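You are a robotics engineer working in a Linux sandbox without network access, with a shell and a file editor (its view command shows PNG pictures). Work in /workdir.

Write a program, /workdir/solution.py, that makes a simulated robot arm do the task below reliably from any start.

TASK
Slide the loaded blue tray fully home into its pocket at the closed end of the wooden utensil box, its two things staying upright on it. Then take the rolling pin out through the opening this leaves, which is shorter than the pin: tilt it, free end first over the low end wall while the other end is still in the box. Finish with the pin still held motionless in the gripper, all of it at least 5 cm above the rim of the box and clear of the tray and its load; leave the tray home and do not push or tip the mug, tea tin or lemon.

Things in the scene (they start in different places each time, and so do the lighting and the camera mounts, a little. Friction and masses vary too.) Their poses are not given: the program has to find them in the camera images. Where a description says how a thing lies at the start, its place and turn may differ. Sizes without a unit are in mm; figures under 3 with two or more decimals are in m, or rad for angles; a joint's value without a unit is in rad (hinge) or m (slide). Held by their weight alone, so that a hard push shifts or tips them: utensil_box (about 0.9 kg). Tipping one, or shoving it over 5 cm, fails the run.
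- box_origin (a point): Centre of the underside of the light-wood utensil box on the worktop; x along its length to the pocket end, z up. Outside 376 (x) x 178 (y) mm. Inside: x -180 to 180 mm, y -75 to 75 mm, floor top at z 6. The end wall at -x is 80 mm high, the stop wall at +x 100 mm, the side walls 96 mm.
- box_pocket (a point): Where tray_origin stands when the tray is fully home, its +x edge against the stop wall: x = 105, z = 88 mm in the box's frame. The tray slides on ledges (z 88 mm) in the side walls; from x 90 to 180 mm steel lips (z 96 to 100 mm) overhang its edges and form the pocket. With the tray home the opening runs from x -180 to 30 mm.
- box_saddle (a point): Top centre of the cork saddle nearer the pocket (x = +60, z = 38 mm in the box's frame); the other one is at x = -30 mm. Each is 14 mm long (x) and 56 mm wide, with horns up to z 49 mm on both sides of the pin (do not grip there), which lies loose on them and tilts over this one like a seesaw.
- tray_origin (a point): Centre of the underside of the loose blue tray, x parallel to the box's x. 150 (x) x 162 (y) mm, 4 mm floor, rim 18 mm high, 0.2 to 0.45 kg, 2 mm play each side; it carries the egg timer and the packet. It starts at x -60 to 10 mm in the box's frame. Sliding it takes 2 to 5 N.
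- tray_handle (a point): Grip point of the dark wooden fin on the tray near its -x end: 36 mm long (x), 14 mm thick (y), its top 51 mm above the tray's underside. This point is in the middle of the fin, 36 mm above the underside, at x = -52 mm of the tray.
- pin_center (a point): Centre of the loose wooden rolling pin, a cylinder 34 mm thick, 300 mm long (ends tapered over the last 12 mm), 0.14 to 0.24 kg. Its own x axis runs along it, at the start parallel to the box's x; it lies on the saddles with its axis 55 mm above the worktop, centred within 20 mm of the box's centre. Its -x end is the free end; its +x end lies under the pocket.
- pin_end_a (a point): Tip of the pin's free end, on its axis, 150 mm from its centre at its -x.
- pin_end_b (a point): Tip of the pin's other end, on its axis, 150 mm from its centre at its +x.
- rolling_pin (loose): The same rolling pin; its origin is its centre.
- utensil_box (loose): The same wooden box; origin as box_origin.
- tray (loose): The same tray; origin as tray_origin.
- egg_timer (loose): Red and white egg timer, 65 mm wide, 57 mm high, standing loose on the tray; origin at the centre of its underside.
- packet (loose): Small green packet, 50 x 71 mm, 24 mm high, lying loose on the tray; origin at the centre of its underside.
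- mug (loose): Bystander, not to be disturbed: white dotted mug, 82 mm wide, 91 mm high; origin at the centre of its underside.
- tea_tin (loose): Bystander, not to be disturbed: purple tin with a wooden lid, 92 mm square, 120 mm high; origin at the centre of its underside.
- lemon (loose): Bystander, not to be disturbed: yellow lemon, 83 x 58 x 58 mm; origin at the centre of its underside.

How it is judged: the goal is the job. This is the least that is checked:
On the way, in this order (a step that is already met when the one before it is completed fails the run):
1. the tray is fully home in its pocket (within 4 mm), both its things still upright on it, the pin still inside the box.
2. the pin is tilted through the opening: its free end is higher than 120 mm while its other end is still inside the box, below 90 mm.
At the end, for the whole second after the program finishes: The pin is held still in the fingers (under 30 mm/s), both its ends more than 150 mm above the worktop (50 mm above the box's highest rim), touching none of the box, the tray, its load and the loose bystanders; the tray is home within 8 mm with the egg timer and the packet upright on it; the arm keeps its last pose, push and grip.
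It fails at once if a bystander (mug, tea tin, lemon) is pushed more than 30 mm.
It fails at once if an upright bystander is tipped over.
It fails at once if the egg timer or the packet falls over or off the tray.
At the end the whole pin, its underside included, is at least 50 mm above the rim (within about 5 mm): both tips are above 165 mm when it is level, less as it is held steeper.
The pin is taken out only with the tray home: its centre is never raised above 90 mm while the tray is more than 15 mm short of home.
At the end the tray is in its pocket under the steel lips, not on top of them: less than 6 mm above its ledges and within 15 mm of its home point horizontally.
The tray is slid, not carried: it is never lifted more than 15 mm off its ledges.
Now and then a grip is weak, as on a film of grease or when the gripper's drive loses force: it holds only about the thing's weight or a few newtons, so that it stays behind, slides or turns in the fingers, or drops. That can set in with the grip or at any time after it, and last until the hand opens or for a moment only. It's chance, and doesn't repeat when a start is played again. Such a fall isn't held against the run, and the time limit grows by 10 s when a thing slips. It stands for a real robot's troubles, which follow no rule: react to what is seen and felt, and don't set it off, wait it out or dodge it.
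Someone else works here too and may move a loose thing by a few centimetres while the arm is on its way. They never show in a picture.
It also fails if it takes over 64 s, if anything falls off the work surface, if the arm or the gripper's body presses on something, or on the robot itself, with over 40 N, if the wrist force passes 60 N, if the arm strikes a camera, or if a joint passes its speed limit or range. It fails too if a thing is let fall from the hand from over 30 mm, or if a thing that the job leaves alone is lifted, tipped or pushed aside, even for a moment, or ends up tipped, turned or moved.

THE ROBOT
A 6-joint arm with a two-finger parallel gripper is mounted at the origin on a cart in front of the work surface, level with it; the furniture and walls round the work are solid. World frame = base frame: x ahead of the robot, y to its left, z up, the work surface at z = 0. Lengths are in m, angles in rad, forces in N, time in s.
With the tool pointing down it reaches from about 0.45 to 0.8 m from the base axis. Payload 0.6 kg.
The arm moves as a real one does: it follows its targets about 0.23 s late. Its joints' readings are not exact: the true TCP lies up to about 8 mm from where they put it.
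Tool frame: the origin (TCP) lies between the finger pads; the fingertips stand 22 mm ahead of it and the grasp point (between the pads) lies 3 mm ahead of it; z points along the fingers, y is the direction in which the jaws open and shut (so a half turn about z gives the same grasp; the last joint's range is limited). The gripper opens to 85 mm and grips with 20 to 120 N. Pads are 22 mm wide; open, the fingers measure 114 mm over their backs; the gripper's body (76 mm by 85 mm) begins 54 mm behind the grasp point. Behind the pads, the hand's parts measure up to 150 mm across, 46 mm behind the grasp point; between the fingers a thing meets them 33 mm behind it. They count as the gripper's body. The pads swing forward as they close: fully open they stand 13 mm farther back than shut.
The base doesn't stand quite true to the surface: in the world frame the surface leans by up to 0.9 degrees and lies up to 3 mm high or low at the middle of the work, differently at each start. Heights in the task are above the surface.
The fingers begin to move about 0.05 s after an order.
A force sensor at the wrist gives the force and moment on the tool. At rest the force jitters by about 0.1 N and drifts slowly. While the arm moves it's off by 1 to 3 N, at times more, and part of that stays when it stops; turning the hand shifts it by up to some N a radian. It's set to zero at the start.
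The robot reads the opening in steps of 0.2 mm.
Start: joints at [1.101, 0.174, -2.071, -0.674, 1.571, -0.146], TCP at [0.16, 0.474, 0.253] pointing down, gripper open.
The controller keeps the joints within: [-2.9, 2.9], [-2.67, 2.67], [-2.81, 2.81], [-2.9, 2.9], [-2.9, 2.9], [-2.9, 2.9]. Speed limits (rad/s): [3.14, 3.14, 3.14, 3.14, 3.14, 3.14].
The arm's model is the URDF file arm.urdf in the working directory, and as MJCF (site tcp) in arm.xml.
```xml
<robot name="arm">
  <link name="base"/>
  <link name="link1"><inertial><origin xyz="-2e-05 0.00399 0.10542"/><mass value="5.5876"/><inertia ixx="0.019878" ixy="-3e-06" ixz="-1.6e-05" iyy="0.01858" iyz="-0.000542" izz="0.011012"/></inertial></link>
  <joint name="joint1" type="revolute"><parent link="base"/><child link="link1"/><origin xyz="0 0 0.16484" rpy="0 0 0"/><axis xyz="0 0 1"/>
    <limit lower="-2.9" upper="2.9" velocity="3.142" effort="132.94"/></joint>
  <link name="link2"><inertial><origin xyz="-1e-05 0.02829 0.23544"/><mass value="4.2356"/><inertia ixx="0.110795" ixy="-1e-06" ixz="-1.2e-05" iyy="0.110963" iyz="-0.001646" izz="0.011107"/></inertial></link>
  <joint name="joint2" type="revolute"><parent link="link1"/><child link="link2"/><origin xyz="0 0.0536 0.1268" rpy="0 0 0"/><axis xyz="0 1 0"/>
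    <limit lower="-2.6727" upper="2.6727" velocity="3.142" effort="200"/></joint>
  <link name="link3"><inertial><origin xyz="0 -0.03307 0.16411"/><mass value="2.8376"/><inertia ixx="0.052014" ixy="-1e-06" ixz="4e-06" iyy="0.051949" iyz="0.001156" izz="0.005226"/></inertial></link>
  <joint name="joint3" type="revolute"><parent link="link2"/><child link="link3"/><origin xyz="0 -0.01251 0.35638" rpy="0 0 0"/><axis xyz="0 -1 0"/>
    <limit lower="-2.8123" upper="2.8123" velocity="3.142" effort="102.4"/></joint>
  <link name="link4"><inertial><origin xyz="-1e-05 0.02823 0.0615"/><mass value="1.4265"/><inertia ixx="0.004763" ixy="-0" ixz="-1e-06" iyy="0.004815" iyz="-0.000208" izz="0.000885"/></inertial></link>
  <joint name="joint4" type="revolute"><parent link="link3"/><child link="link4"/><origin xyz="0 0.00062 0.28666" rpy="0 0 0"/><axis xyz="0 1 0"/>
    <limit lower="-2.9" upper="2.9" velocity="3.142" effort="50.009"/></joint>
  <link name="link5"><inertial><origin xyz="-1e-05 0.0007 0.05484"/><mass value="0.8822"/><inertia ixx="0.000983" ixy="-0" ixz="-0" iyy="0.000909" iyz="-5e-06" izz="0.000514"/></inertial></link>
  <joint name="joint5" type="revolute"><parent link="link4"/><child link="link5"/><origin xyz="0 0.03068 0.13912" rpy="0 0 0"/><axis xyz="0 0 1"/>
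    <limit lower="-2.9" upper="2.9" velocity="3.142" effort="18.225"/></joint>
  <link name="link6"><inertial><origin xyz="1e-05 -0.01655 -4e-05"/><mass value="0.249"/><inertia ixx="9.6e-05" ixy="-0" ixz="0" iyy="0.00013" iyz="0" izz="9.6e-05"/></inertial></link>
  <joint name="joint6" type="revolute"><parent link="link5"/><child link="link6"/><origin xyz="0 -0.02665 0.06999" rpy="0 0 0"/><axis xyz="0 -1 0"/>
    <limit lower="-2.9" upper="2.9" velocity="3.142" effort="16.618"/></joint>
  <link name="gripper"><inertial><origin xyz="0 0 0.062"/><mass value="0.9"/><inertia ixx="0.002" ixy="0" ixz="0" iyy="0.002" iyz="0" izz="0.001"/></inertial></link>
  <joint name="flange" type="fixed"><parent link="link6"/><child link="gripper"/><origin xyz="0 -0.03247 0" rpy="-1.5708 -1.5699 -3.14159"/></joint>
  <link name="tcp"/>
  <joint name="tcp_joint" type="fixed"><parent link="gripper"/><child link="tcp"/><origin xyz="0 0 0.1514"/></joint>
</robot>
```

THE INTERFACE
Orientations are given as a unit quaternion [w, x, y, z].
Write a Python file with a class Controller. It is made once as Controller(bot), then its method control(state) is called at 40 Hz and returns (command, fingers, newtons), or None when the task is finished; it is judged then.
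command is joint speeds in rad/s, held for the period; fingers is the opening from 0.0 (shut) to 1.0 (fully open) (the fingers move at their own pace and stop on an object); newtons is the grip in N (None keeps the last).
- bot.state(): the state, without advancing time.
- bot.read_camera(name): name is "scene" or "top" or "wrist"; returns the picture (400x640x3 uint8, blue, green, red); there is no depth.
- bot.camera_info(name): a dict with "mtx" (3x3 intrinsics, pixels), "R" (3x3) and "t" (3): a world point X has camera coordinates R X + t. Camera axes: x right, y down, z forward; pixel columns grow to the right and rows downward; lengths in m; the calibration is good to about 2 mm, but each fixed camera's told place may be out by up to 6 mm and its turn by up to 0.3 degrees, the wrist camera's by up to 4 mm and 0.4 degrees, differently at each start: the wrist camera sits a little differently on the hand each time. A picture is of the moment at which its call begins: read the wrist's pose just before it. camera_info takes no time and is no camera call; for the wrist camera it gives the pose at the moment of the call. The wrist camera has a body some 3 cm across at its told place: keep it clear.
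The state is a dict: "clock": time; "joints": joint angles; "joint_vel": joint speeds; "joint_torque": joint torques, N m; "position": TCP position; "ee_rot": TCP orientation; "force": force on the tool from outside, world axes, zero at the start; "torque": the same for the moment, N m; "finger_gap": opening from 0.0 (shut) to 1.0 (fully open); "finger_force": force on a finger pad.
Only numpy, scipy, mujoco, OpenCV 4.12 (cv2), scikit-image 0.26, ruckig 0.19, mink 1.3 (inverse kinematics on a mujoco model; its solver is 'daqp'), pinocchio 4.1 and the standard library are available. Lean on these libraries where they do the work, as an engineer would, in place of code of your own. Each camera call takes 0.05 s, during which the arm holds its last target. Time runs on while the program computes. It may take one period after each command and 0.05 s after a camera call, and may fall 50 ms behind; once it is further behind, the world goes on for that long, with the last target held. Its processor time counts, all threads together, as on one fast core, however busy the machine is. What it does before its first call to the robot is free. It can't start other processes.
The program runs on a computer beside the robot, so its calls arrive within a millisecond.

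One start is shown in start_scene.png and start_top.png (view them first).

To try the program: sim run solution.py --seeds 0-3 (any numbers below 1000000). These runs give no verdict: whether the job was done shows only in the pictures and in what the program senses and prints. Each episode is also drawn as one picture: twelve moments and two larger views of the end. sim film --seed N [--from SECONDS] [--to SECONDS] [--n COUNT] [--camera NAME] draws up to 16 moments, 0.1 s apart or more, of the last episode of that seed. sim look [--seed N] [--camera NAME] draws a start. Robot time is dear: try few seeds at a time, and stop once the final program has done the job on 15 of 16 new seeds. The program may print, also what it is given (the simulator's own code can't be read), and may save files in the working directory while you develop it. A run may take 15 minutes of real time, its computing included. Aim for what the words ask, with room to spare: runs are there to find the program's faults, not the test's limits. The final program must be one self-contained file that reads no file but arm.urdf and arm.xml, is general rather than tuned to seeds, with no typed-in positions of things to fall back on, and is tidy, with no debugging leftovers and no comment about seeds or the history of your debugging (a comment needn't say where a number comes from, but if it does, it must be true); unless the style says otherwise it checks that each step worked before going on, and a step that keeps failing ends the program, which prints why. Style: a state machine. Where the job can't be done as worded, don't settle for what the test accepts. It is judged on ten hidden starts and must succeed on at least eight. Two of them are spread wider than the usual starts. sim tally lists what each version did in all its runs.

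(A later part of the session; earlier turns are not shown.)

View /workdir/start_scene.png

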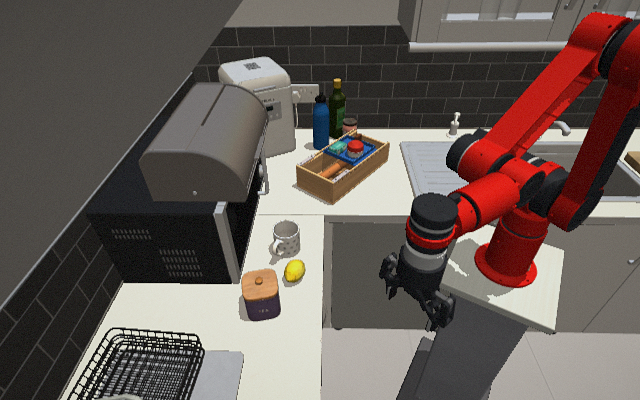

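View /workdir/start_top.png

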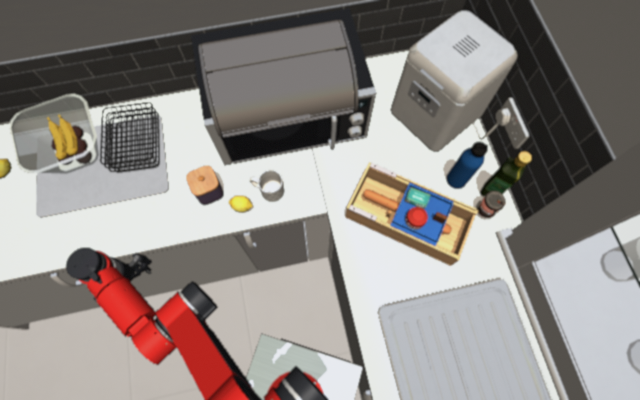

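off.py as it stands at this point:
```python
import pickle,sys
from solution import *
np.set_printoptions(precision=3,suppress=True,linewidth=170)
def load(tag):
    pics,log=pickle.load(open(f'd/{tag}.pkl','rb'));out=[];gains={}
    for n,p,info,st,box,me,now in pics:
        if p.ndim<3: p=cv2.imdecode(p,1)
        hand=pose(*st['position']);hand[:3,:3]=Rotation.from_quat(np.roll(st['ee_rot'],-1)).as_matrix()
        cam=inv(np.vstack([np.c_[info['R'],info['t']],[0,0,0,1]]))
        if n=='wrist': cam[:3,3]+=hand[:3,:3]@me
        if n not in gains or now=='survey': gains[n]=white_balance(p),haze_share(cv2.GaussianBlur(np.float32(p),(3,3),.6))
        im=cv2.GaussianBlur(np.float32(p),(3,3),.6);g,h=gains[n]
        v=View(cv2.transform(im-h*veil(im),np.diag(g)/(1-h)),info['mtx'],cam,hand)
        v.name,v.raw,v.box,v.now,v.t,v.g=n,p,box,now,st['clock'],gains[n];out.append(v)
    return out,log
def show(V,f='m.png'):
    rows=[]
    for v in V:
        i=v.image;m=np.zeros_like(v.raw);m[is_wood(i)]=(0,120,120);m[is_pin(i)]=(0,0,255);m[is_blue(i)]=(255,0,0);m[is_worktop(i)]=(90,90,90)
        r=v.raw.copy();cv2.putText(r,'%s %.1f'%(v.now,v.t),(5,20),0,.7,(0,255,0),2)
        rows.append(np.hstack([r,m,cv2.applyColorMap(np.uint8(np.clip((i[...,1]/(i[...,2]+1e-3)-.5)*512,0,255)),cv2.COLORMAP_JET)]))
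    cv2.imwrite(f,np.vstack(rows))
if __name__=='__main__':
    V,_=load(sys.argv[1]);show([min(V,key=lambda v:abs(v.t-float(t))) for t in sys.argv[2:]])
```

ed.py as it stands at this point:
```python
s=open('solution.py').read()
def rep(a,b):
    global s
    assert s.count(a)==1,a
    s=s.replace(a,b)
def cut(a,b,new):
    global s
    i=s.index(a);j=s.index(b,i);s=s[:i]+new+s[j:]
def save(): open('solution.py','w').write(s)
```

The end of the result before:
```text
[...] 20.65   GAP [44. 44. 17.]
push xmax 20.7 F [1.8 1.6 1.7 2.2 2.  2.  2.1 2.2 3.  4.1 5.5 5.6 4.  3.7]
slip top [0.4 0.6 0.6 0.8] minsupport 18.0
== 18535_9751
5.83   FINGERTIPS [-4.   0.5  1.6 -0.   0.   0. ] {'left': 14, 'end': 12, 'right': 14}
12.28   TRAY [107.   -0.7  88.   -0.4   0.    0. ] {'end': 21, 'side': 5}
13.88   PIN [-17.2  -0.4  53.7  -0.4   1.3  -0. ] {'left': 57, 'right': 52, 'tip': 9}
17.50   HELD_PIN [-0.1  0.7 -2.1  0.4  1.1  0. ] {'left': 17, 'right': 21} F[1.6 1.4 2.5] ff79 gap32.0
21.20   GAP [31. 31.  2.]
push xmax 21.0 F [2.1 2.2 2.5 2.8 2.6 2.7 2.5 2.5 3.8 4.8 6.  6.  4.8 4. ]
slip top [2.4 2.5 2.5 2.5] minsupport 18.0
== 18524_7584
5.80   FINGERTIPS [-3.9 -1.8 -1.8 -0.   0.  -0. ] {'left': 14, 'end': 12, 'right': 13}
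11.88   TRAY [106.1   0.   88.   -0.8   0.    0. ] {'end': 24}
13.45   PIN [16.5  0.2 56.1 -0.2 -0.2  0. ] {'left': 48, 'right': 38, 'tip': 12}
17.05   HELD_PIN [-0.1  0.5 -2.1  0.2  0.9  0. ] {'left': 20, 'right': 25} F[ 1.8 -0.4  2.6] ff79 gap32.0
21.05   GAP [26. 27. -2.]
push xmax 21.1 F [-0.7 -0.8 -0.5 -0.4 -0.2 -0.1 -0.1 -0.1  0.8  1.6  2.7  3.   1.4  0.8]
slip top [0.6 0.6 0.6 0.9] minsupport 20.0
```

```bash
cd /workdir; python3 - <<'E'
from off import *
import glob,os
np.set_printoptions(precision=0);R=[]
for f in sorted(glob.glob('d/*.txt'),key=os.path.getmtime)[-6:]:
    V,log=load(f[2:-4]);s,t=V[-2:];W=[v for v in V if v.name=='wrist']
    pin=s.hand@inv(hand_pose(0,0,15)@pose(z=-.003))
    p,sup=fit([s,t],HELD_PIN,pin,(0,.02,.02),(0,1,1),(8,4,2))
    print(f,'world z of tips by fixed cams',pin_tips(p)[:,2]*1000,dict(sup),'by arm, box frame',pin_tips(inv(s.box)@pin)[:,2]*1000,'box shift',(inv([v for v in W if v.now=='push_tray'][0].box)@s.box)[:2,3]*1000)
    c=[]
    for v in(s,t):
        u=np.int32(v.project(v.box,[[-.05,0,.13]])[0][0]);c.append(cv2.resize(v.raw[max(0,u[1]-80):u[1]+80,u[0]-105:u[0]+105],(480,366),interpolation=cv2.INTER_CUBIC))
    R.append(np.hstack(c))
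cv2.imwrite('m.png',np.vstack([np.hstack(R[i:i+2]) for i in(0,2,4)]))
E
```

View /workdir/m.png

```bash
cd /workdir; sed -n '1,/^class Controller/p' solution.py
```

```text
d/18442_8715.txt world z of tips by fixed cams [189. 190.] {'left': 83, 'tip': 7, 'right': 57} by arm, box frame [190. 190.] box shift [ 0. -0.]
d/18442_4664.txt world z of tips by fixed cams [204. 201.] {'left': 76, 'right': 62, 'tip': 3} by arm, box frame [191. 190.] box shift [1. 0.]
d/18442_3400.txt world z of tips by fixed cams [186. 182.] {'left': 85, 'tip': 6, 'right': 62} by arm, box frame [190. 190.] box shift [ 1. -0.]
d/18442_7660.txt world z of tips by fixed cams [195. 195.] {'left': 78, 'tip': 1, 'right': 62} by arm, box frame [190. 190.] box shift [1. 0.]
d/18535_9751.txt world z of tips by fixed cams [190. 191.] {'left': 74, 'right': 56} by arm, box frame [190. 190.] box shift [ 1. -0.]
d/18524_7584.txt world z of tips by fixed cams [196. 196.] {'left': 67, 'right': 45} by arm, box frame [190. 190.] box shift [ 1. -0.]
```

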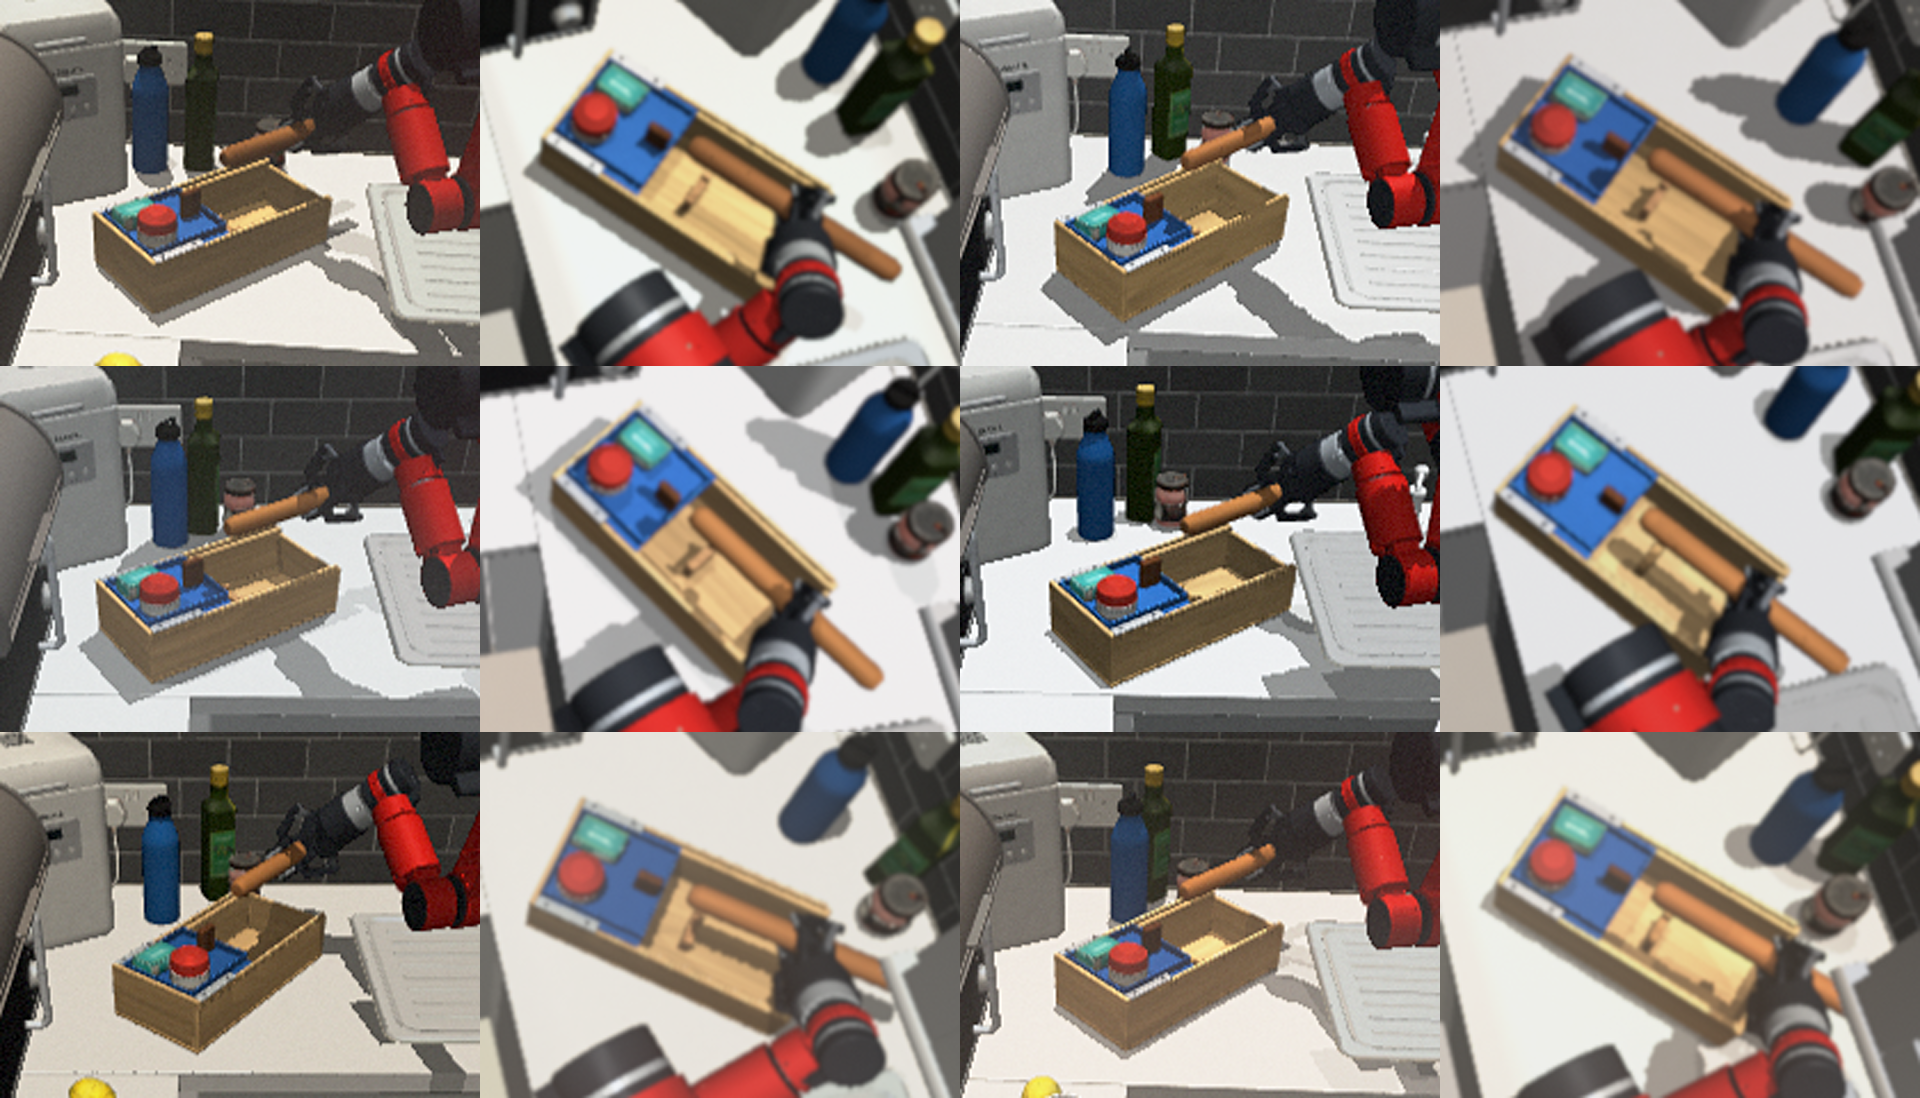

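```text
"""Slide the tray home, then tilt the rolling pin out of the utensil box.

The controller is a state machine:

    locate -> approach -> survey -> calibrate -> push_tray -> survey
           -> find_pin -> grasp -> close -> tilt -> withdraw -> lift -> confirm

Each state checks its own result. A failed step leads back to survey, by way of
set_down if the pin was in the hand. A step that keeps failing ends the program.

Poses are 4x4 matrices, lengths are in m, and the angles given to pose() in degrees.
"""
from collections import Counter, namedtuple
from contextlib import suppress
from itertools import product

import cv2
import mink
import mujoco
import numpy as np
import ruckig
from numpy.linalg import inv, norm
from scipy import ndimage
from scipy.optimize import least_squares
from scipy.spatial.transform import Rotation

DT = 0.025

# The box and its contents, in the box's frame.
BOX_HALF_X, BOX_HALF_Y = 0.188, 0.089
INNER_HALF_X = 0.180
FLOOR_Z, END_WALL_Z, LEDGE_Z, SIDE_WALL_Z, RIM_Z = 0.006, 0.080, 0.088, 0.096, 0.100
LIPS_X = 0.090
TRAY_HALF_X, TRAY_HALF_Y, TRAY_FLOOR, TRAY_RIM = 0.075, 0.081, 0.004, 0.018
TRAY_HOME_X = 0.105
OPENING_X = TRAY_HOME_X - TRAY_HALF_X
SADDLE_XS, SADDLE_HALF_X, SADDLE_Z, HORN_Z = (-0.030, 0.060), 0.007, 0.038, 0.049
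PIN_HALF, PIN_RADIUS, PIN_TAPER, PIN_TIP_RADIUS = 0.150, 0.017, 0.012, 0.011
PIN_REST_Z = 0.055
# What the hand must keep clear of once the tray is home: the x, y and z ranges of each solid.
SOLIDS = np.sort([
    [(-BOX_HALF_X, BOX_HALF_X), (-BOX_HALF_Y, BOX_HALF_Y), (-0.05, FLOOR_Z)],
    [(-BOX_HALF_X, -INNER_HALF_X), (-BOX_HALF_Y, BOX_HALF_Y), (0, END_WALL_Z)],
    *([(-BOX_HALF_X, BOX_HALF_X), (side * y, side * BOX_HALF_Y), (0, z)]
      for side in (1, -1) for y, z in ((0.075, LEDGE_Z), (0.083, SIDE_WALL_Z))),
    *([(x - SADDLE_HALF_X, x + SADDLE_HALF_X), (-0.028, 0.028), (0, HORN_Z)] for x in SADDLE_XS),
    [(OPENING_X, INNER_HALF_X), (-TRAY_HALF_Y, TRAY_HALF_Y), (LEDGE_Z, 0.150)]])

# The gripper.
JAW_SPAN, PAD_HALF, GRASP_AHEAD = 0.085, 0.011, 0.003
OPEN = 0.6              # straddles the pin and the tray's fin, and fits in the box
OPEN_TIP_Z = 0.0187     # fingertips ahead of the TCP at that opening
CLOSED_TIP_Z = 0.0211   # and when closed on the pin
GRIP_FORCE = 80.0

# The plan, in the box's frame.
HOME_TOLERANCE = 0.001
SEATING_FORCE = 3.0     # rise over the sliding force that shows the tray has met the stop wall
PUSH_Z = 0.113          # TCP height that lays the fingers against the tray's rim
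GRIP_LEAN = 15.0        # keeps the gripper's body off the fin as the pin tilts
BALANCED = 0.035        # a grip farther from the pin's centre only serves to lay it straight
GATE_TILT = 11.0        # at this tilt the pin clears saddle, tray and end wall ...
GATE_Z = 0.066          # ... if its axis passes under the tray's edge at this height
CLEAR_X = 0.004         # where the pin's inner end is brought before it is lifted
BETWEEN_SADDLES_X = 0.040   # with its inner end here the pin can be moved sideways
FINAL_Z = 0.190
FINAL_ROLL = 45.0       # rolling the hand about the pin keeps the wrist below the wall cabinet
SLIP_LIMIT = 0.005
MAX_FAILURES = 4


class StepFailed(Exception):
    """A state's check did not pass."""


# ---------------------------------------------------------------- geometry

def pose(x=0.0, y=0.0, z=0.0, pitch=0.0, roll=0.0, yaw=0.0):
    T = np.eye(4)
    T[:3, :3] = Rotation.from_euler("ZXY", [yaw, roll, pitch], degrees=True).as_matrix()
    T[:3, 3] = x, y, z
    return T


def hand_pose(x, z, lean=0.0, roll=0.0, y=0.0):
    """Fingers down, camera on the -x side, wrist leaning towards -x."""
    return pose(x, y, z, pitch=180.0 - lean, roll=roll)


def nudged(T, step):
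    """T moved by a translation and a rotation vector in its own frame."""
    D = np.eye(4)
    D[:3, :3] = cv2.Rodrigues(step[3:])[0]
    D[:3, 3] = step[:3]
    return T @ D


def apply(T, points):
    return np.asarray(points) @ T[:3, :3].T + T[:3, 3]


def distance(A, B):
    return norm(A[:3, 3] - B[:3, 3])


def pin_tips(pin):
    return apply(pin, [[-PIN_HALF, 0, 0], [PIN_HALF, 0, 0]])


def pin_along(centre, axis):
    """Pose of a pin with the given centre and axis, its y axis level."""
    return pose(*centre, pitch=-np.degrees(np.arcsin(axis[2])),
                yaw=np.degrees(np.arctan2(axis[1], axis[0])))


def pin_in_gate(inner_x):
    """The pin on the line along which it is drawn out, its inner end at inner_x."""
    z = GATE_Z - (inner_x - OPENING_X) * np.tan(np.radians(GATE_TILT))
    return pose(inner_x, 0, z, pitch=GATE_TILT) @ pose(-PIN_HALF)


def pin_on_wall(inner_x):
    """The pin just above where it would rest on the end wall and the saddle in the opening."""
    edge_x = SADDLE_XS[0] + SADDLE_HALF_X
    tilt = np.arctan2(END_WALL_Z - SADDLE_Z, edge_x + INNER_HALF_X)
    z = SADDLE_Z + (PIN_RADIUS + 0.002) / np.cos(tilt) - (inner_x - edge_x) * np.tan(tilt)
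    return pose(inner_x, 0, z, pitch=np.degrees(tilt)) @ pose(-PIN_HALF)


def hand_surface():
    """Points on the fingers, both open and closed on the pin, and on the body, in the tool's frame."""
    points = [(0.038 * np.cos(a), 0.043 * np.sin(a), z)
              for a in np.arange(8) * np.pi / 4 for z in (-0.051, -0.07, -0.09)]
    for half_gap, tip in ((OPEN * JAW_SPAN / 2, OPEN_TIP_Z), (PIN_RADIUS, CLOSED_TIP_Z)):
        back = [(half_gap, tip), (half_gap + 0.008, tip), (half_gap + 0.0145, tip - 0.012),
                (half_gap + 0.0145, tip - 0.035), (half_gap + 0.043, -0.043)]
        section = np.vstack([np.linspace(a, b, 4) for a, b in zip(back, back[1:])]
                            + [np.linspace(back[0], (half_gap, tip - 0.02), 6)])
        points += [(x, side * y, z) for x in (-PAD_HALF, 0, PAD_HALF) for side in (1, -1) for y, z in section]
    return np.unique(points, axis=0)


def choose_grip(pin):
    """The grip nearest the pin's centre that has room: its roll about the pin, and the
    hand's pose in the frame of the pin rolled by that much.

    Against a side wall that may be only a pinch with the fingertips, near the raised end.
    """
    surface = hand_surface()
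    near, far = np.arange(-BALANCED + 0.001, BALANCED, 0.002), np.arange(-0.122, -BALANCED - 0.001, 0.003)
    styles = [(near, GRIP_LEAN, roll, 0.0, room) for room in (0.006, 0.003) for roll in (0, 12, 25)]
    styles += [(far, lean, roll, shallow, room) for room in (0.0025, 0.001) for shallow in (0.0, 0.006, 0.011)
               for lean in (-GRIP_LEAN, 0) for roll in (0, 15, 25, 35, 45)]
    for alongs, lean, roll, shallow, room in styles:
        roll *= np.sign(pin[1, 3])      # the wrist goes towards the middle of the box
        grip = hand_pose(0, 0, lean) @ pose(z=-GRASP_AHEAD - shallow)
        alongs = alongs[pin[0, 3] + alongs * pin[0, 0] > -BOX_HALF_X - 0.02]
        points = apply(pin @ pose(roll=roll) @ grip, surface) + alongs[:, None, None] * pin[:3, 0]
        for low, high in SOLIDS.transpose(0, 2, 1):
            free = norm(points - np.clip(points, low, high), axis=2).min(1) > room
            alongs, points = alongs[free], points[free]
        if len(alongs):
            return roll, pose(min(alongs, key=lambda along: abs(along + 0.002))) @ grip
    raise StepFailed("there is no room to grip the pin where it lies")


def progress(length, speed, acceleration):
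    """Share of a rest-to-rest move that is done after each control period."""
    move, trajectory = ruckig.InputParameter(1), ruckig.Trajectory(1)
    length = max(length, 1e-5)
    move.target_position = [length]
    move.max_velocity, move.max_acceleration = [speed], [acceleration]
    move.max_jerk = [10 * acceleration]
    ruckig.Ruckig(1).calculate(move, trajectory)
    times = np.append(np.arange(DT, trajectory.duration, DT), trajectory.duration)
    return [trajectory.at_time(t)[0][0] / length for t in times]


# ---------------------------------------------------------------- colours
# Tests on white-balanced blue, green, red values. They rest on hue and on contrast,
# which shadows and a hazy lens change little.

def channels(colours):
    return colours[..., 0], colours[..., 1], colours[..., 2]


def chroma(colours):
    b, g, r = channels(colours)
    return np.maximum(np.maximum(b, g), r) - np.minimum(np.minimum(b, g), r)


def redness(colours):
    """The hue of a warm colour, from 0 (yellow) to 1 (red)."""
    b, g, r = channels(colours)
    return np.clip((r - g) / np.maximum(r - b, 1), 0, 1)


def is_worktop(colours):
    return (chroma(colours) < 0.15 * colours[..., 1] + 4) & (colours[..., 1] > 50)


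def is_wood(colours):
    b, g, r = channels(colours)
    return (b < 0.84 * r - 4) & (g < 1.05 * r) & (redness(colours) < 0.72)


def is_pin(colours):
    return is_wood(colours) & (redness(colours) > 0.495) & (chroma(colours) > 18)


def is_blue(colours):
    b, g, r = channels(colours)
    return (b > 1.12 * g) & (b > 1.3 * r + 5)


def is_red(colours):
    b, g, r = channels(colours)
    return (r > 1.6 * g + 5) & (r > 1.6 * b + 5) & (redness(colours) > 0.8)


def is_green(colours):
    b, g, r = channels(colours)
    return (g > 1.2 * r + 5) & (g > 0.95 * b)


def is_box_edge(inner, outer):
    return is_wood(inner) & is_worktop(outer) & (chroma(inner) > chroma(outer) + 8)


def is_tray_edge(inner, outer):
    return (inner[..., 0] > 1.15 * inner[..., 2] + 4) & is_wood(outer)


def is_held_pin_edge(inner, outer):
    return is_pin(inner) & (~is_wood(outer) | (redness(outer) < redness(inner) - 0.05))


def is_pin_edge(inner, outer):
    """Against the box or the worktop only: the tray and the fingers hide the pin."""
    return is_held_pin_edge(inner, outer) & (is_worktop(outer) | is_wood(outer) & ~is_pin(outer))


def is_finger_edge(inner, outer):
    return (chroma(inner) < 0.2 * inner[..., 1] + 15) & (chroma(outer) > 1.5 * chroma(inner) + 8)


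# ---------------------------------------------------------------- pictures

def white_balance(picture):
    """Channel gains that make the worktop grey."""
    pixels = picture[::6, ::6].reshape(-1, 3).astype(np.float32)
    pale = pixels[(pixels.min(1) > 0.7 * pixels.max(1)) & (pixels.max(1) > 70)]
    return 1 / np.median(pale / pale[:, 1:2], axis=0) if len(pale) else np.ones(3, np.float32)


def veil(image):
    """The wide blur that a hazy lens lays over the picture."""
    small = cv2.resize(image, None, fx=1 / 8, fy=1 / 8, interpolation=cv2.INTER_AREA)
    return cv2.resize(cv2.GaussianBlur(small, (0, 0), 3.5), image.shape[1::-1])


def haze_share(image):
    """How much veil there is, judged from how far it lifts the picture's darkest parts."""
    darkness = (cv2.blur(image, (3, 3)) / (veil(image) + 1))[::3, ::3].min(2)
    return float(np.interp(np.percentile(darkness, 0.5), [0.18, 0.6], [0.0, 0.4]))


class View:
    """A white-balanced picture with its camera's pose and the hand's pose at that moment."""

    def __init__(self, image, matrix, camera, hand):
        self.image, self.matrix, self.camera, self.hand = image, matrix, camera, hand
        self.projection = matrix @ inv(camera)[:3]

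    def project(self, T, points):
        """Pixels and depths of points given in the frame T."""
        p = apply(self.projection @ T, points)
        return p[:, :2] / np.maximum(p[:, 2:], 1e-3), p[:, 2]

    def eye(self, T):
        """The camera's place in the frame T."""
        return apply(inv(T), self.camera[:3, 3])

    def plan(self, T, xs, ys, z):
        """The picture's colours on a level grid in the frame T, a row for each y."""
        grid = np.stack(np.meshgrid(xs, ys, [z]), axis=-1).reshape(-1, 3)
        return sample(self.image, self.project(T, grid)[0].reshape(len(ys), len(xs), 2))

    def region(self, T, xs, ys, zs):
        """Mask of the pixels covered by a cuboid given in the frame T."""
        corners, _ = self.project(T, list(product(xs, ys, zs)))
        mask = np.zeros(self.image.shape[:2], np.uint8)
        cv2.fillConvexPoly(mask, cv2.convexHull(np.int32(corners)), 1)
        return mask > 0


def sample(image, pixels):
    """The image at a 2-D array of pixels; black outside it."""
    return cv2.remap(image, np.float32(pixels), None, cv2.INTER_LINEAR)


# ---------------------------------------------------------------- outline fitting

Edge = namedtuple("Edge", "name start end outward samples")
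Shape = namedtuple("Shape", "outline is_edge")   # outline(eye) lists the silhouette's edges


def box_outline(eye):
    end_z = END_WALL_Z if eye[0] > -BOX_HALF_X else 0.0
    edges = [Edge("end", (-BOX_HALF_X, -0.066, end_z), (-BOX_HALF_X, 0.066, end_z), (-1, 0, 0), 24)]
    for name, side in (("left", 1), ("right", -1)):
        y, z = side * BOX_HALF_Y, SIDE_WALL_Z if side * eye[1] < BOX_HALF_Y else 0.0
        edges.append(Edge(name, (-0.172, y, z), (LIPS_X - 0.008, y, z), (0, side, 0), 44))
    return edges


def tray_outline(eye):
    x, z = -TRAY_HALF_X, TRAY_RIM if eye[0] > -TRAY_HALF_X else 0.0
    edges = []
    for side in (1, -1):
        y = side * TRAY_HALF_Y
        edges += [Edge("end", (x, side * 0.012, z), (x, side * 0.066, z), (-1, 0, 0), 16),
                  Edge("side", (-0.068, y, TRAY_FLOOR), (-0.022, y, TRAY_FLOOR), (0, side, 0), 8)]
    return edges


def pin_outline(eye):
    axis, height = np.array([1.0, 0, 0]), norm(eye[1:])
    near = np.array([0, *eye[1:]]) / height
    across = np.array([0, -near[2], near[1]])
    sine = min(PIN_RADIUS / height, 1.0)
    shaft = (PIN_HALF - PIN_TAPER - 0.003) * axis
    edges = []
    for name, side in (("left", 1), ("right", -1)):
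        limb = PIN_RADIUS * (sine * near + side * np.sqrt(1 - sine ** 2) * across)
        tip = side * PIN_HALF * axis + np.sign(PIN_HALF - side * eye[0]) * PIN_TIP_RADIUS * near
        edges += [Edge(name, limb - shaft, limb + shaft, side * across, 54),
                  Edge("tip", tip - 0.004 * across, tip + 0.004 * across, side * axis, 6)]
    return edges


def fingertip_outline(_eye):
    edges = []
    for name, side in (("left", 1), ("right", -1)):
        y, z = side * OPEN * JAW_SPAN / 2, OPEN_TIP_Z
        edges += [Edge(name, (0.009, y, z), (-0.007, y, z), (0, -side, 0), 14),
                  Edge("end", (PAD_HALF, y + side * 0.0015, z), (PAD_HALF, y + side * 0.0055, z),
                       (1, 0, 0), 6)]
    return edges


BOX = Shape(box_outline, is_box_edge)
TRAY = Shape(tray_outline, is_tray_edge)
PIN = Shape(pin_outline, is_pin_edge)
HELD_PIN = Shape(pin_outline, is_held_pin_edge)
FINGERTIPS = Shape(fingertip_outline, is_finger_edge)


def match_outline(view, shape, T, reach):
    """Search up to `reach` pixels across the outline expected at pose T for the real one.

    Returns, for each sample that found it: the edge's name, the point on the shape,
    the outline's normal in the picture and the pixel found.
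    """
    edges = shape.outline(view.eye(T))
    counts = [e.samples for e in edges]
    points = np.vstack([np.linspace(e.start, e.end, e.samples) for e in edges])
    along = np.repeat([np.subtract(e.end, e.start) for e in edges], counts, axis=0)
    outward = np.repeat([e.outward for e in edges], counts, axis=0)
    pixels, depth = view.project(T, points)
    normals = (view.project(T, points + 0.01 * along)[0] - pixels)[:, ::-1] * [1, -1]
    side = np.sum(normals * (view.project(T, points + 0.001 * outward)[0] - pixels), axis=1)
    normals *= (np.sign(side) / (norm(normals, axis=1) + 1e-12))[:, None]

    steps = np.arange(-reach - 4, reach + 5)
    profile = sample(view.image, pixels[:, None] + steps[:, None] * normals[:, None])
    change = norm(np.diff(profile, axis=1), axis=2)
    sharpest = (change == ndimage.maximum_filter1d(change, 5, axis=1)) & (change > 3)
    in_picture = ndimage.minimum_filter1d(profile[..., 1], 9, axis=1) > 0
    at = np.arange(4, len(steps) - 4)
    inner = (profile[:, at - 3] + profile[:, at - 2]) / 2
    outer = (profile[:, at + 3] + profile[:, at + 4]) / 2
    crossing = sharpest[:, at] & in_picture[:, at] & shape.is_edge(inner, outer)
    found = np.flatnonzero(crossing.any(1) & (depth > 0.03))
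    last = at[np.where(crossing[found], abs(steps[at] + 0.5), np.inf).argmin(1)]

    # The mix of the two colours around the crossing places it to a fraction of a pixel.
    window = profile[found[:, None], last[:, None] + np.arange(-2, 4)]
    window = window - window[:, -1:]
    mix = np.einsum("nkc,nc->nk", window, window[:, 0])
    offset = steps[last] - 2.5 + np.clip(mix / (mix[:, :1] + 1e-6), 0, 1).sum(1)
    names = np.repeat([e.name for e in edges], counts)
    return names[found], points[found], normals[found], pixels[found] + offset[:, None] * normals[found]


def fit(views, shape, guess, shift, turn, reaches):
    """Fit a shape's pose to its outline in the views, narrowing the search by `reaches`.

    `shift` (m) and `turn` (degrees) say how uncertain the guess is along and about its own
    axes. Returns the pose and, by edge name, the number of samples that agree with it.
    """
    spread = np.r_[shift, np.radians(turn)]
    basis = np.diag(spread)[:, spread > 0]

    def misses(x, matches):
        T = nudged(guess, basis @ x)
        return np.concatenate([np.sum((view.project(T, points)[0] - pixels) * normals, axis=1)
                               for view, (_, points, normals, pixels) in zip(views, matches)])

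    def residuals(x, matches, scale):
        miss = misses(x, matches) / scale
        return np.r_[scale * miss / np.sqrt(1 + miss ** 2), x]

    x = np.zeros(basis.shape[1])
    for reach in reaches:
        matches = [match_outline(view, shape, nudged(guess, basis @ x), reach) for view in views]
        x = least_squares(residuals, x, args=(matches, reach / 3), method="lm", ftol=1e-3).x
    names = np.concatenate([match[0] for match in matches])
    return nudged(guess, basis @ x), Counter(names[abs(misses(x, matches)) < 1.5].tolist())


# ---------------------------------------------------------------- finding things

def search_box(view):
    """Rough pose of the box: the best match of its footprint on a map of the worktop."""
    cell, half = 0.006, 40
    xs, ys = np.arange(0.1, 1.15, cell), np.arange(-0.85, 0.85, cell)
    plan = view.plan(np.eye(4), xs, ys, 0.07)
    blue = is_blue(plan)
    boxlike = np.float32(is_wood(plan) | blue | is_green(plan))
    u, v = cell * (np.indices((2 * half + 1,) * 2)[::-1] - half)

    def match(yaw):
        along, across = u * np.cos(yaw) + v * np.sin(yaw), v * np.cos(yaw) - u * np.sin(yaw)
        beyond = np.maximum(abs(along) - BOX_HALF_X, abs(across) - BOX_HALF_Y - 0.008)
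        within = beyond < 0
        template = np.float32(2.0 * within - (beyond < 0.025)) / np.float32(within.sum())
        _, score, _, corner = cv2.minMaxLoc(cv2.matchTemplate(boxlike, template, cv2.TM_CCORR))
        return score, yaw, corner, along, within

    score, yaw, (col, row), along, within = max(map(match, np.radians(np.arange(0, 180, 3))),
                                                key=lambda m: m[0])
    patch = np.s_[row:row + 2 * half + 1, col:col + 2 * half + 1]
    tray = along[within & blue[patch]]
    load = along[within & (is_red(plan[patch]) | is_green(plan[patch]))]
    if score < 0.4 or len(tray) < 50 or len(load) < 10:
        raise StepFailed("the box with its loaded tray is not in the overhead picture")
    pocket_ahead = load.mean() > tray.mean()    # the fin takes up the tray's other end
    return pose(xs[col + half], ys[row + half], yaw=np.degrees(yaw) + (0 if pocket_ahead else 180))


def search_pin(views, box):
    """World pose of the pin, however it lies in the opening, from two wrist views."""
    grid = np.mgrid[-0.26:OPENING_X:0.006, -0.10:0.10:0.004, 0.005:0.15:0.005]
    points = grid.reshape(3, -1).T
    on_axis = np.ones(len(points), bool)
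    for view in views:
        fin = view.region(box, (OPENING_X, OPENING_X + 0.045), (-0.012, 0.012), (LEDGE_Z, 0.142))
        mask = cv2.medianBlur(np.uint8(is_pin(view.image) & ~fin), 5)
        pixels, depth = view.project(box, points)
        room = ndimage.map_coordinates(cv2.distanceTransform(mask, cv2.DIST_L2, 3), pixels.T[::-1], order=0)
        on_axis &= room * depth / view.matrix[0, 0] > 0.7 * PIN_RADIUS
    labels = ndimage.label(on_axis.reshape(grid.shape[1:]), np.ones((3, 3, 3)))[0].ravel()
    core = points[labels == np.bincount(labels, minlength=2)[1:].argmax() + 1]
    slices = np.unique(core[:, 0])
    if len(slices) < 8:
        raise StepFailed("the pin is not in the box's opening")
    spine = np.float32([core[core[:, 0] == x].mean(0) for x in slices])
    axis, centre = np.float64(cv2.fitLine(spine, cv2.DIST_L1, 0, 1e-4, 1e-3)).reshape(2, 3)
    line = box @ pin_along(centre, axis * np.sign(axis[0]))
    line, _ = fit(views, PIN, line, (0, 0.02, 0.02), (0, 15, 15), (14, 8, 4))

    # Either end of the visible stretch may be a tip or just the place where the pin is hidden.
    steps = np.arange(-2 * PIN_HALF, 2 * PIN_HALF, 0.002)
    steps = steps[apply(inv(box) @ line, np.outer(steps, [1, 0, 0]))[:, 0] < OPENING_X + 0.02]
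    seen = np.any([is_pin(sample(v.image, v.project(line, np.outer(steps, [1, 0, 0]))[0][None]))[0]
                   for v in views], axis=0)
    runs = ndimage.label(ndimage.binary_closing(seen, iterations=2))[0]
    stretch = steps[runs == np.bincount(runs, minlength=2)[1:].argmax() + 1]
    if not len(stretch):
        raise StepFailed("the pin's outline is unclear")
    fits = [fit(views, PIN, line @ pose(middle), (0.03, 0.01, 0.01), (0, 5, 5), (18, 6, 3))
            for middle in (stretch[0] + PIN_HALF, stretch[-1] - PIN_HALF)]
    pin, support = max(fits, key=lambda f: sum(f[1].values()) + 3 * f[1]["tip"])
    if min(support["left"], support["right"]) < 15 or support["tip"] < 3:
        raise StepFailed("the pin's outline is unclear")
    return pin


def tray_edge(view, box):
    """Where along the box an overhead view shows the tray's edge at the pocket's mouth."""
    xs, ys = OPENING_X + np.arange(-0.06, 0.04, 0.001), np.arange(-0.06, 0.06, 0.003)
    z = LEDGE_Z + (TRAY_RIM if view.eye(box)[0] > OPENING_X else 0.0)
    b, _, r = channels(view.plan(box, xs, ys, z))
    tray = xs[np.median(b - r, axis=0) > 3]
    if not len(tray):
        raise StepFailed("the tray is not where it should be")
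    return tray[0]


def pin_inner_end(view, box, z, edge):
    """Where along the box an overhead view shows the pin, a stripe redder than the box, to end."""
    xs, ys = np.arange(edge - 0.055, edge, 0.001), np.arange(-0.024, 0.025, 0.002)
    plan = cv2.blur(view.plan(box, xs, ys, z), (3, 7))
    _, g, r = channels(plan)
    hue, tint = redness(plan), 1 - g / r
    row = hue[:, :12].mean(1).argmax()
    beyond = xs[(hue[row] < hue[row, :12].mean() - 0.06) | (tint[row] < 0.7 * tint[row, :12].mean())]
    return beyond[0] if len(beyond) else edge


def load_on_tray(view, tray):
    """Whether the egg timer and the packet both show above the tray."""
    above = view.region(tray, (-TRAY_HALF_X, TRAY_HALF_X), (-TRAY_HALF_Y, TRAY_HALF_Y), (0.0, 0.06))
    colours = view.image[above]
    return is_red(colours).sum() > 20 and is_green(colours).sum() > 10


# ---------------------------------------------------------------- the arm

class Arm:
    """Motions, as generators of one command per control period, and the cameras."""

    def __init__(self, bot):
        self.kinematics = mink.Configuration(mujoco.MjModel.from_xml_path("arm.xml"))
        self.task = mink.FrameTask("tcp", "site", position_cost=1.0, orientation_cost=0.3)
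        self.bot = bot
        self.fingers = OPEN
        self.mount_error = np.zeros(3)  # the wrist camera's true place less its told one, tool axes
        self.balance = {}               # channel gains and haze, by camera
        self.state = bot.state()
        self.rebase()

    def rebase(self):
        """Take the joints of the arm at rest as its targets."""
        self.joints = np.array(self.state["joints"])

    def hand(self):
        """The measured pose of the TCP."""
        T = pose(*self.state["position"])
        T[:3, :3] = Rotation.from_quat(np.roll(self.state["ee_rot"], -1)).as_matrix()
        return T

    def look(self, name, rebalance=False):
        self.state = self.bot.state()
        info, hand = self.bot.camera_info(name), self.hand()
        picture = self.bot.read_camera(name)
        camera = inv(np.vstack([np.c_[info["R"], info["t"]], [0, 0, 0, 1]]))
        if name == "wrist":
            camera[:3, 3] += hand[:3, :3] @ self.mount_error
        image = cv2.GaussianBlur(np.float32(picture), (3, 3), 0.6)
        if rebalance or name not in self.balance:
            self.balance[name] = white_balance(picture), haze_share(image)
        gains, haze = self.balance[name]
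        image = cv2.transform(cv2.scaleAdd(veil(image), -haze, image), np.diag(gains) / (1 - haze))
        return View(np.maximum(image, 1), np.array(info["mtx"]), camera, hand)

    def solve(self, target, seed, iterations):
        self.kinematics.update(seed)
        self.task.set_target(mink.SE3.from_matrix(target))
        for _ in range(iterations):
            step = mink.solve_ik(self.kinematics, [self.task], 1.0, "daqp", damping=1e-5)
            self.kinematics.integrate_inplace(step, min(1.0, 0.3 / (abs(step).max() + 1e-9)))
        if norm(self.task.compute_error(self.kinematics)) > 0.003:
            raise StepFailed("the pose is out of the arm's reach")
        return self.kinematics.q.copy()

    def command(self, joints):
        step = joints - self.joints
        speeds = step / max(DT, abs(step).max() / 2.0)
        self.joints = self.joints + speeds * DT
        return speeds, self.fingers, GRIP_FORCE

    def hold(self, seconds):
        for _ in range(round(seconds / DT)):
            yield self.command(self.joints)

    def settle(self):
        """Wait until the arm has caught up with its targets."""
        yield from self.hold(0.3)
        for _ in range(30):
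            if abs(self.state["joint_vel"]).max() < 0.012:
                break
            yield self.command(self.joints)

    def swing(self, goal, speed=1.3):
        """Move straight in joint space."""
        start = self.joints
        for share in progress(abs(goal - start).max(), speed, 2.5):
            yield self.command(start + share * (goal - start))

    def swing_to(self, target):
        """Swing to a fingers-down pose, keeping the arm's posture."""
        seed = self.joints.copy()
        seed[0] = np.arctan2(target[1, 3], target[0, 3])
        seed[5] = (seed[0] - np.arctan2(target[1, 0], target[0, 0]) + np.pi) % (2 * np.pi) - np.pi
        yield from self.swing(self.solve(target, seed, 20))

    def move(self, target, speed=0.2, force_limit=20.0, watch=None, until=None):
        """Move the TCP straight, calling `watch` five times a second.

        The move ends early once `until` returns true. Unexpected resistance fails the step.
        """
        self.kinematics.update(self.joints)
        start = self.kinematics.get_transform_frame_to_world("tcp", "site").as_matrix()
        change = inv(start) @ target
        step = np.r_[change[:3, 3], Rotation.from_matrix(change[:3, :3]).as_rotvec()]
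        first_force = np.array(self.state["force"])
        for tick, share in enumerate(progress(max(norm(step[:3]), 0.2 * norm(step[3:])), speed, 0.6)):
            if until and until():
                yield from self.halt()
                return
            if norm(self.state["force"] - first_force) > force_limit:
                yield from self.halt()
                raise StepFailed("the hand met resistance")
            if watch and tick % 6 == 5:
                watch()
            yield self.command(self.solve(nudged(start, share * step), self.joints, 2))

    def halt(self):
        """Stop where the arm is now, taking back the lead of its targets."""
        here = np.array(self.state["joints"])
        for _ in range(10):
            yield self.command(here)


# ---------------------------------------------------------------- the task

class Controller:
```

```bash
cd /workdir; python3 - <<'E'
from ed import *
rep("calibrate -> push_tray -> survey\n           -> find_pin -> grasp","calibrate -> push_tray -> find_pin\n           -> grasp")
rep("A failed step leads back to survey, by way of\nset_down if the pin was in the hand. A step that keeps failing ends the program.","Most failed steps lead back to survey, by way of set_down\nand release if the pin was in the hand. A step that keeps failing ends the program.")
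s_=open('solution.py').read()
save()
s=open('solution.py').read().replace("BETWEEN_SADDLES_X = 0.040   # with its inner end here the pin can be moved sideways","SIDESTEP_X = 0.040      # with its inner end here the pin can move sideways over the saddles").replace("BETWEEN_SADDLES_X","SIDESTEP_X")
open('solution.py','w').write(s)
E
python3 - <<'E'
from off import *
import glob,os
rng=np.random.default_rng(1);C=Counter()
for f in sorted(glob.glob('d/*.txt'),key=os.path.getmtime)[-6:]:
    V,_=load(f[2:-4]);W=[v for v in V if v.name=='wrist'];c=Controller.__new__(Controller)
    c.box=search_box(V[0]);c.measure_box(W[0]);c.measure_tray(W[0]);tx=c.tray_x;b0=c.box
    P=[v for v in W if v.now=='push_tray']
    for k in range(10):
        a=rng.uniform(0,6.28);r=rng.uniform(.02,.05);D=pose(r*np.cos(a),r*np.sin(a),yaw=rng.uniform(-8,8))
        for v,b in((W[0],b0),(P[-1],W[-1].box)):
            c.box=b@D
            try: c.measure_box(v);C['refit ok' if distance(c.box,b)<.002 else 'refit WRONG']+=1
            except StepFailed: C['refit refused']+=1
        for v,t in((P[0],tx),([v for v in W if v.now=='find_pin'][0],.106),([v for v in W if v.now=='grasp'][0],.106)):
            c.box=v.box@D;c.tray_x=t
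            try: c.check_unmoved(v);C[v.now+' MISSED']+=1
            except StepFailed: C[v.now+' noticed']+=1
print(C)
E
```

```text
Counter({'refit ok': 120, 'find_pin noticed': 54, 'push_tray noticed': 49, 'grasp MISSED': 35, 'grasp noticed': 25, 'push_tray MISSED': 11, 'find_pin MISSED': 6})
```

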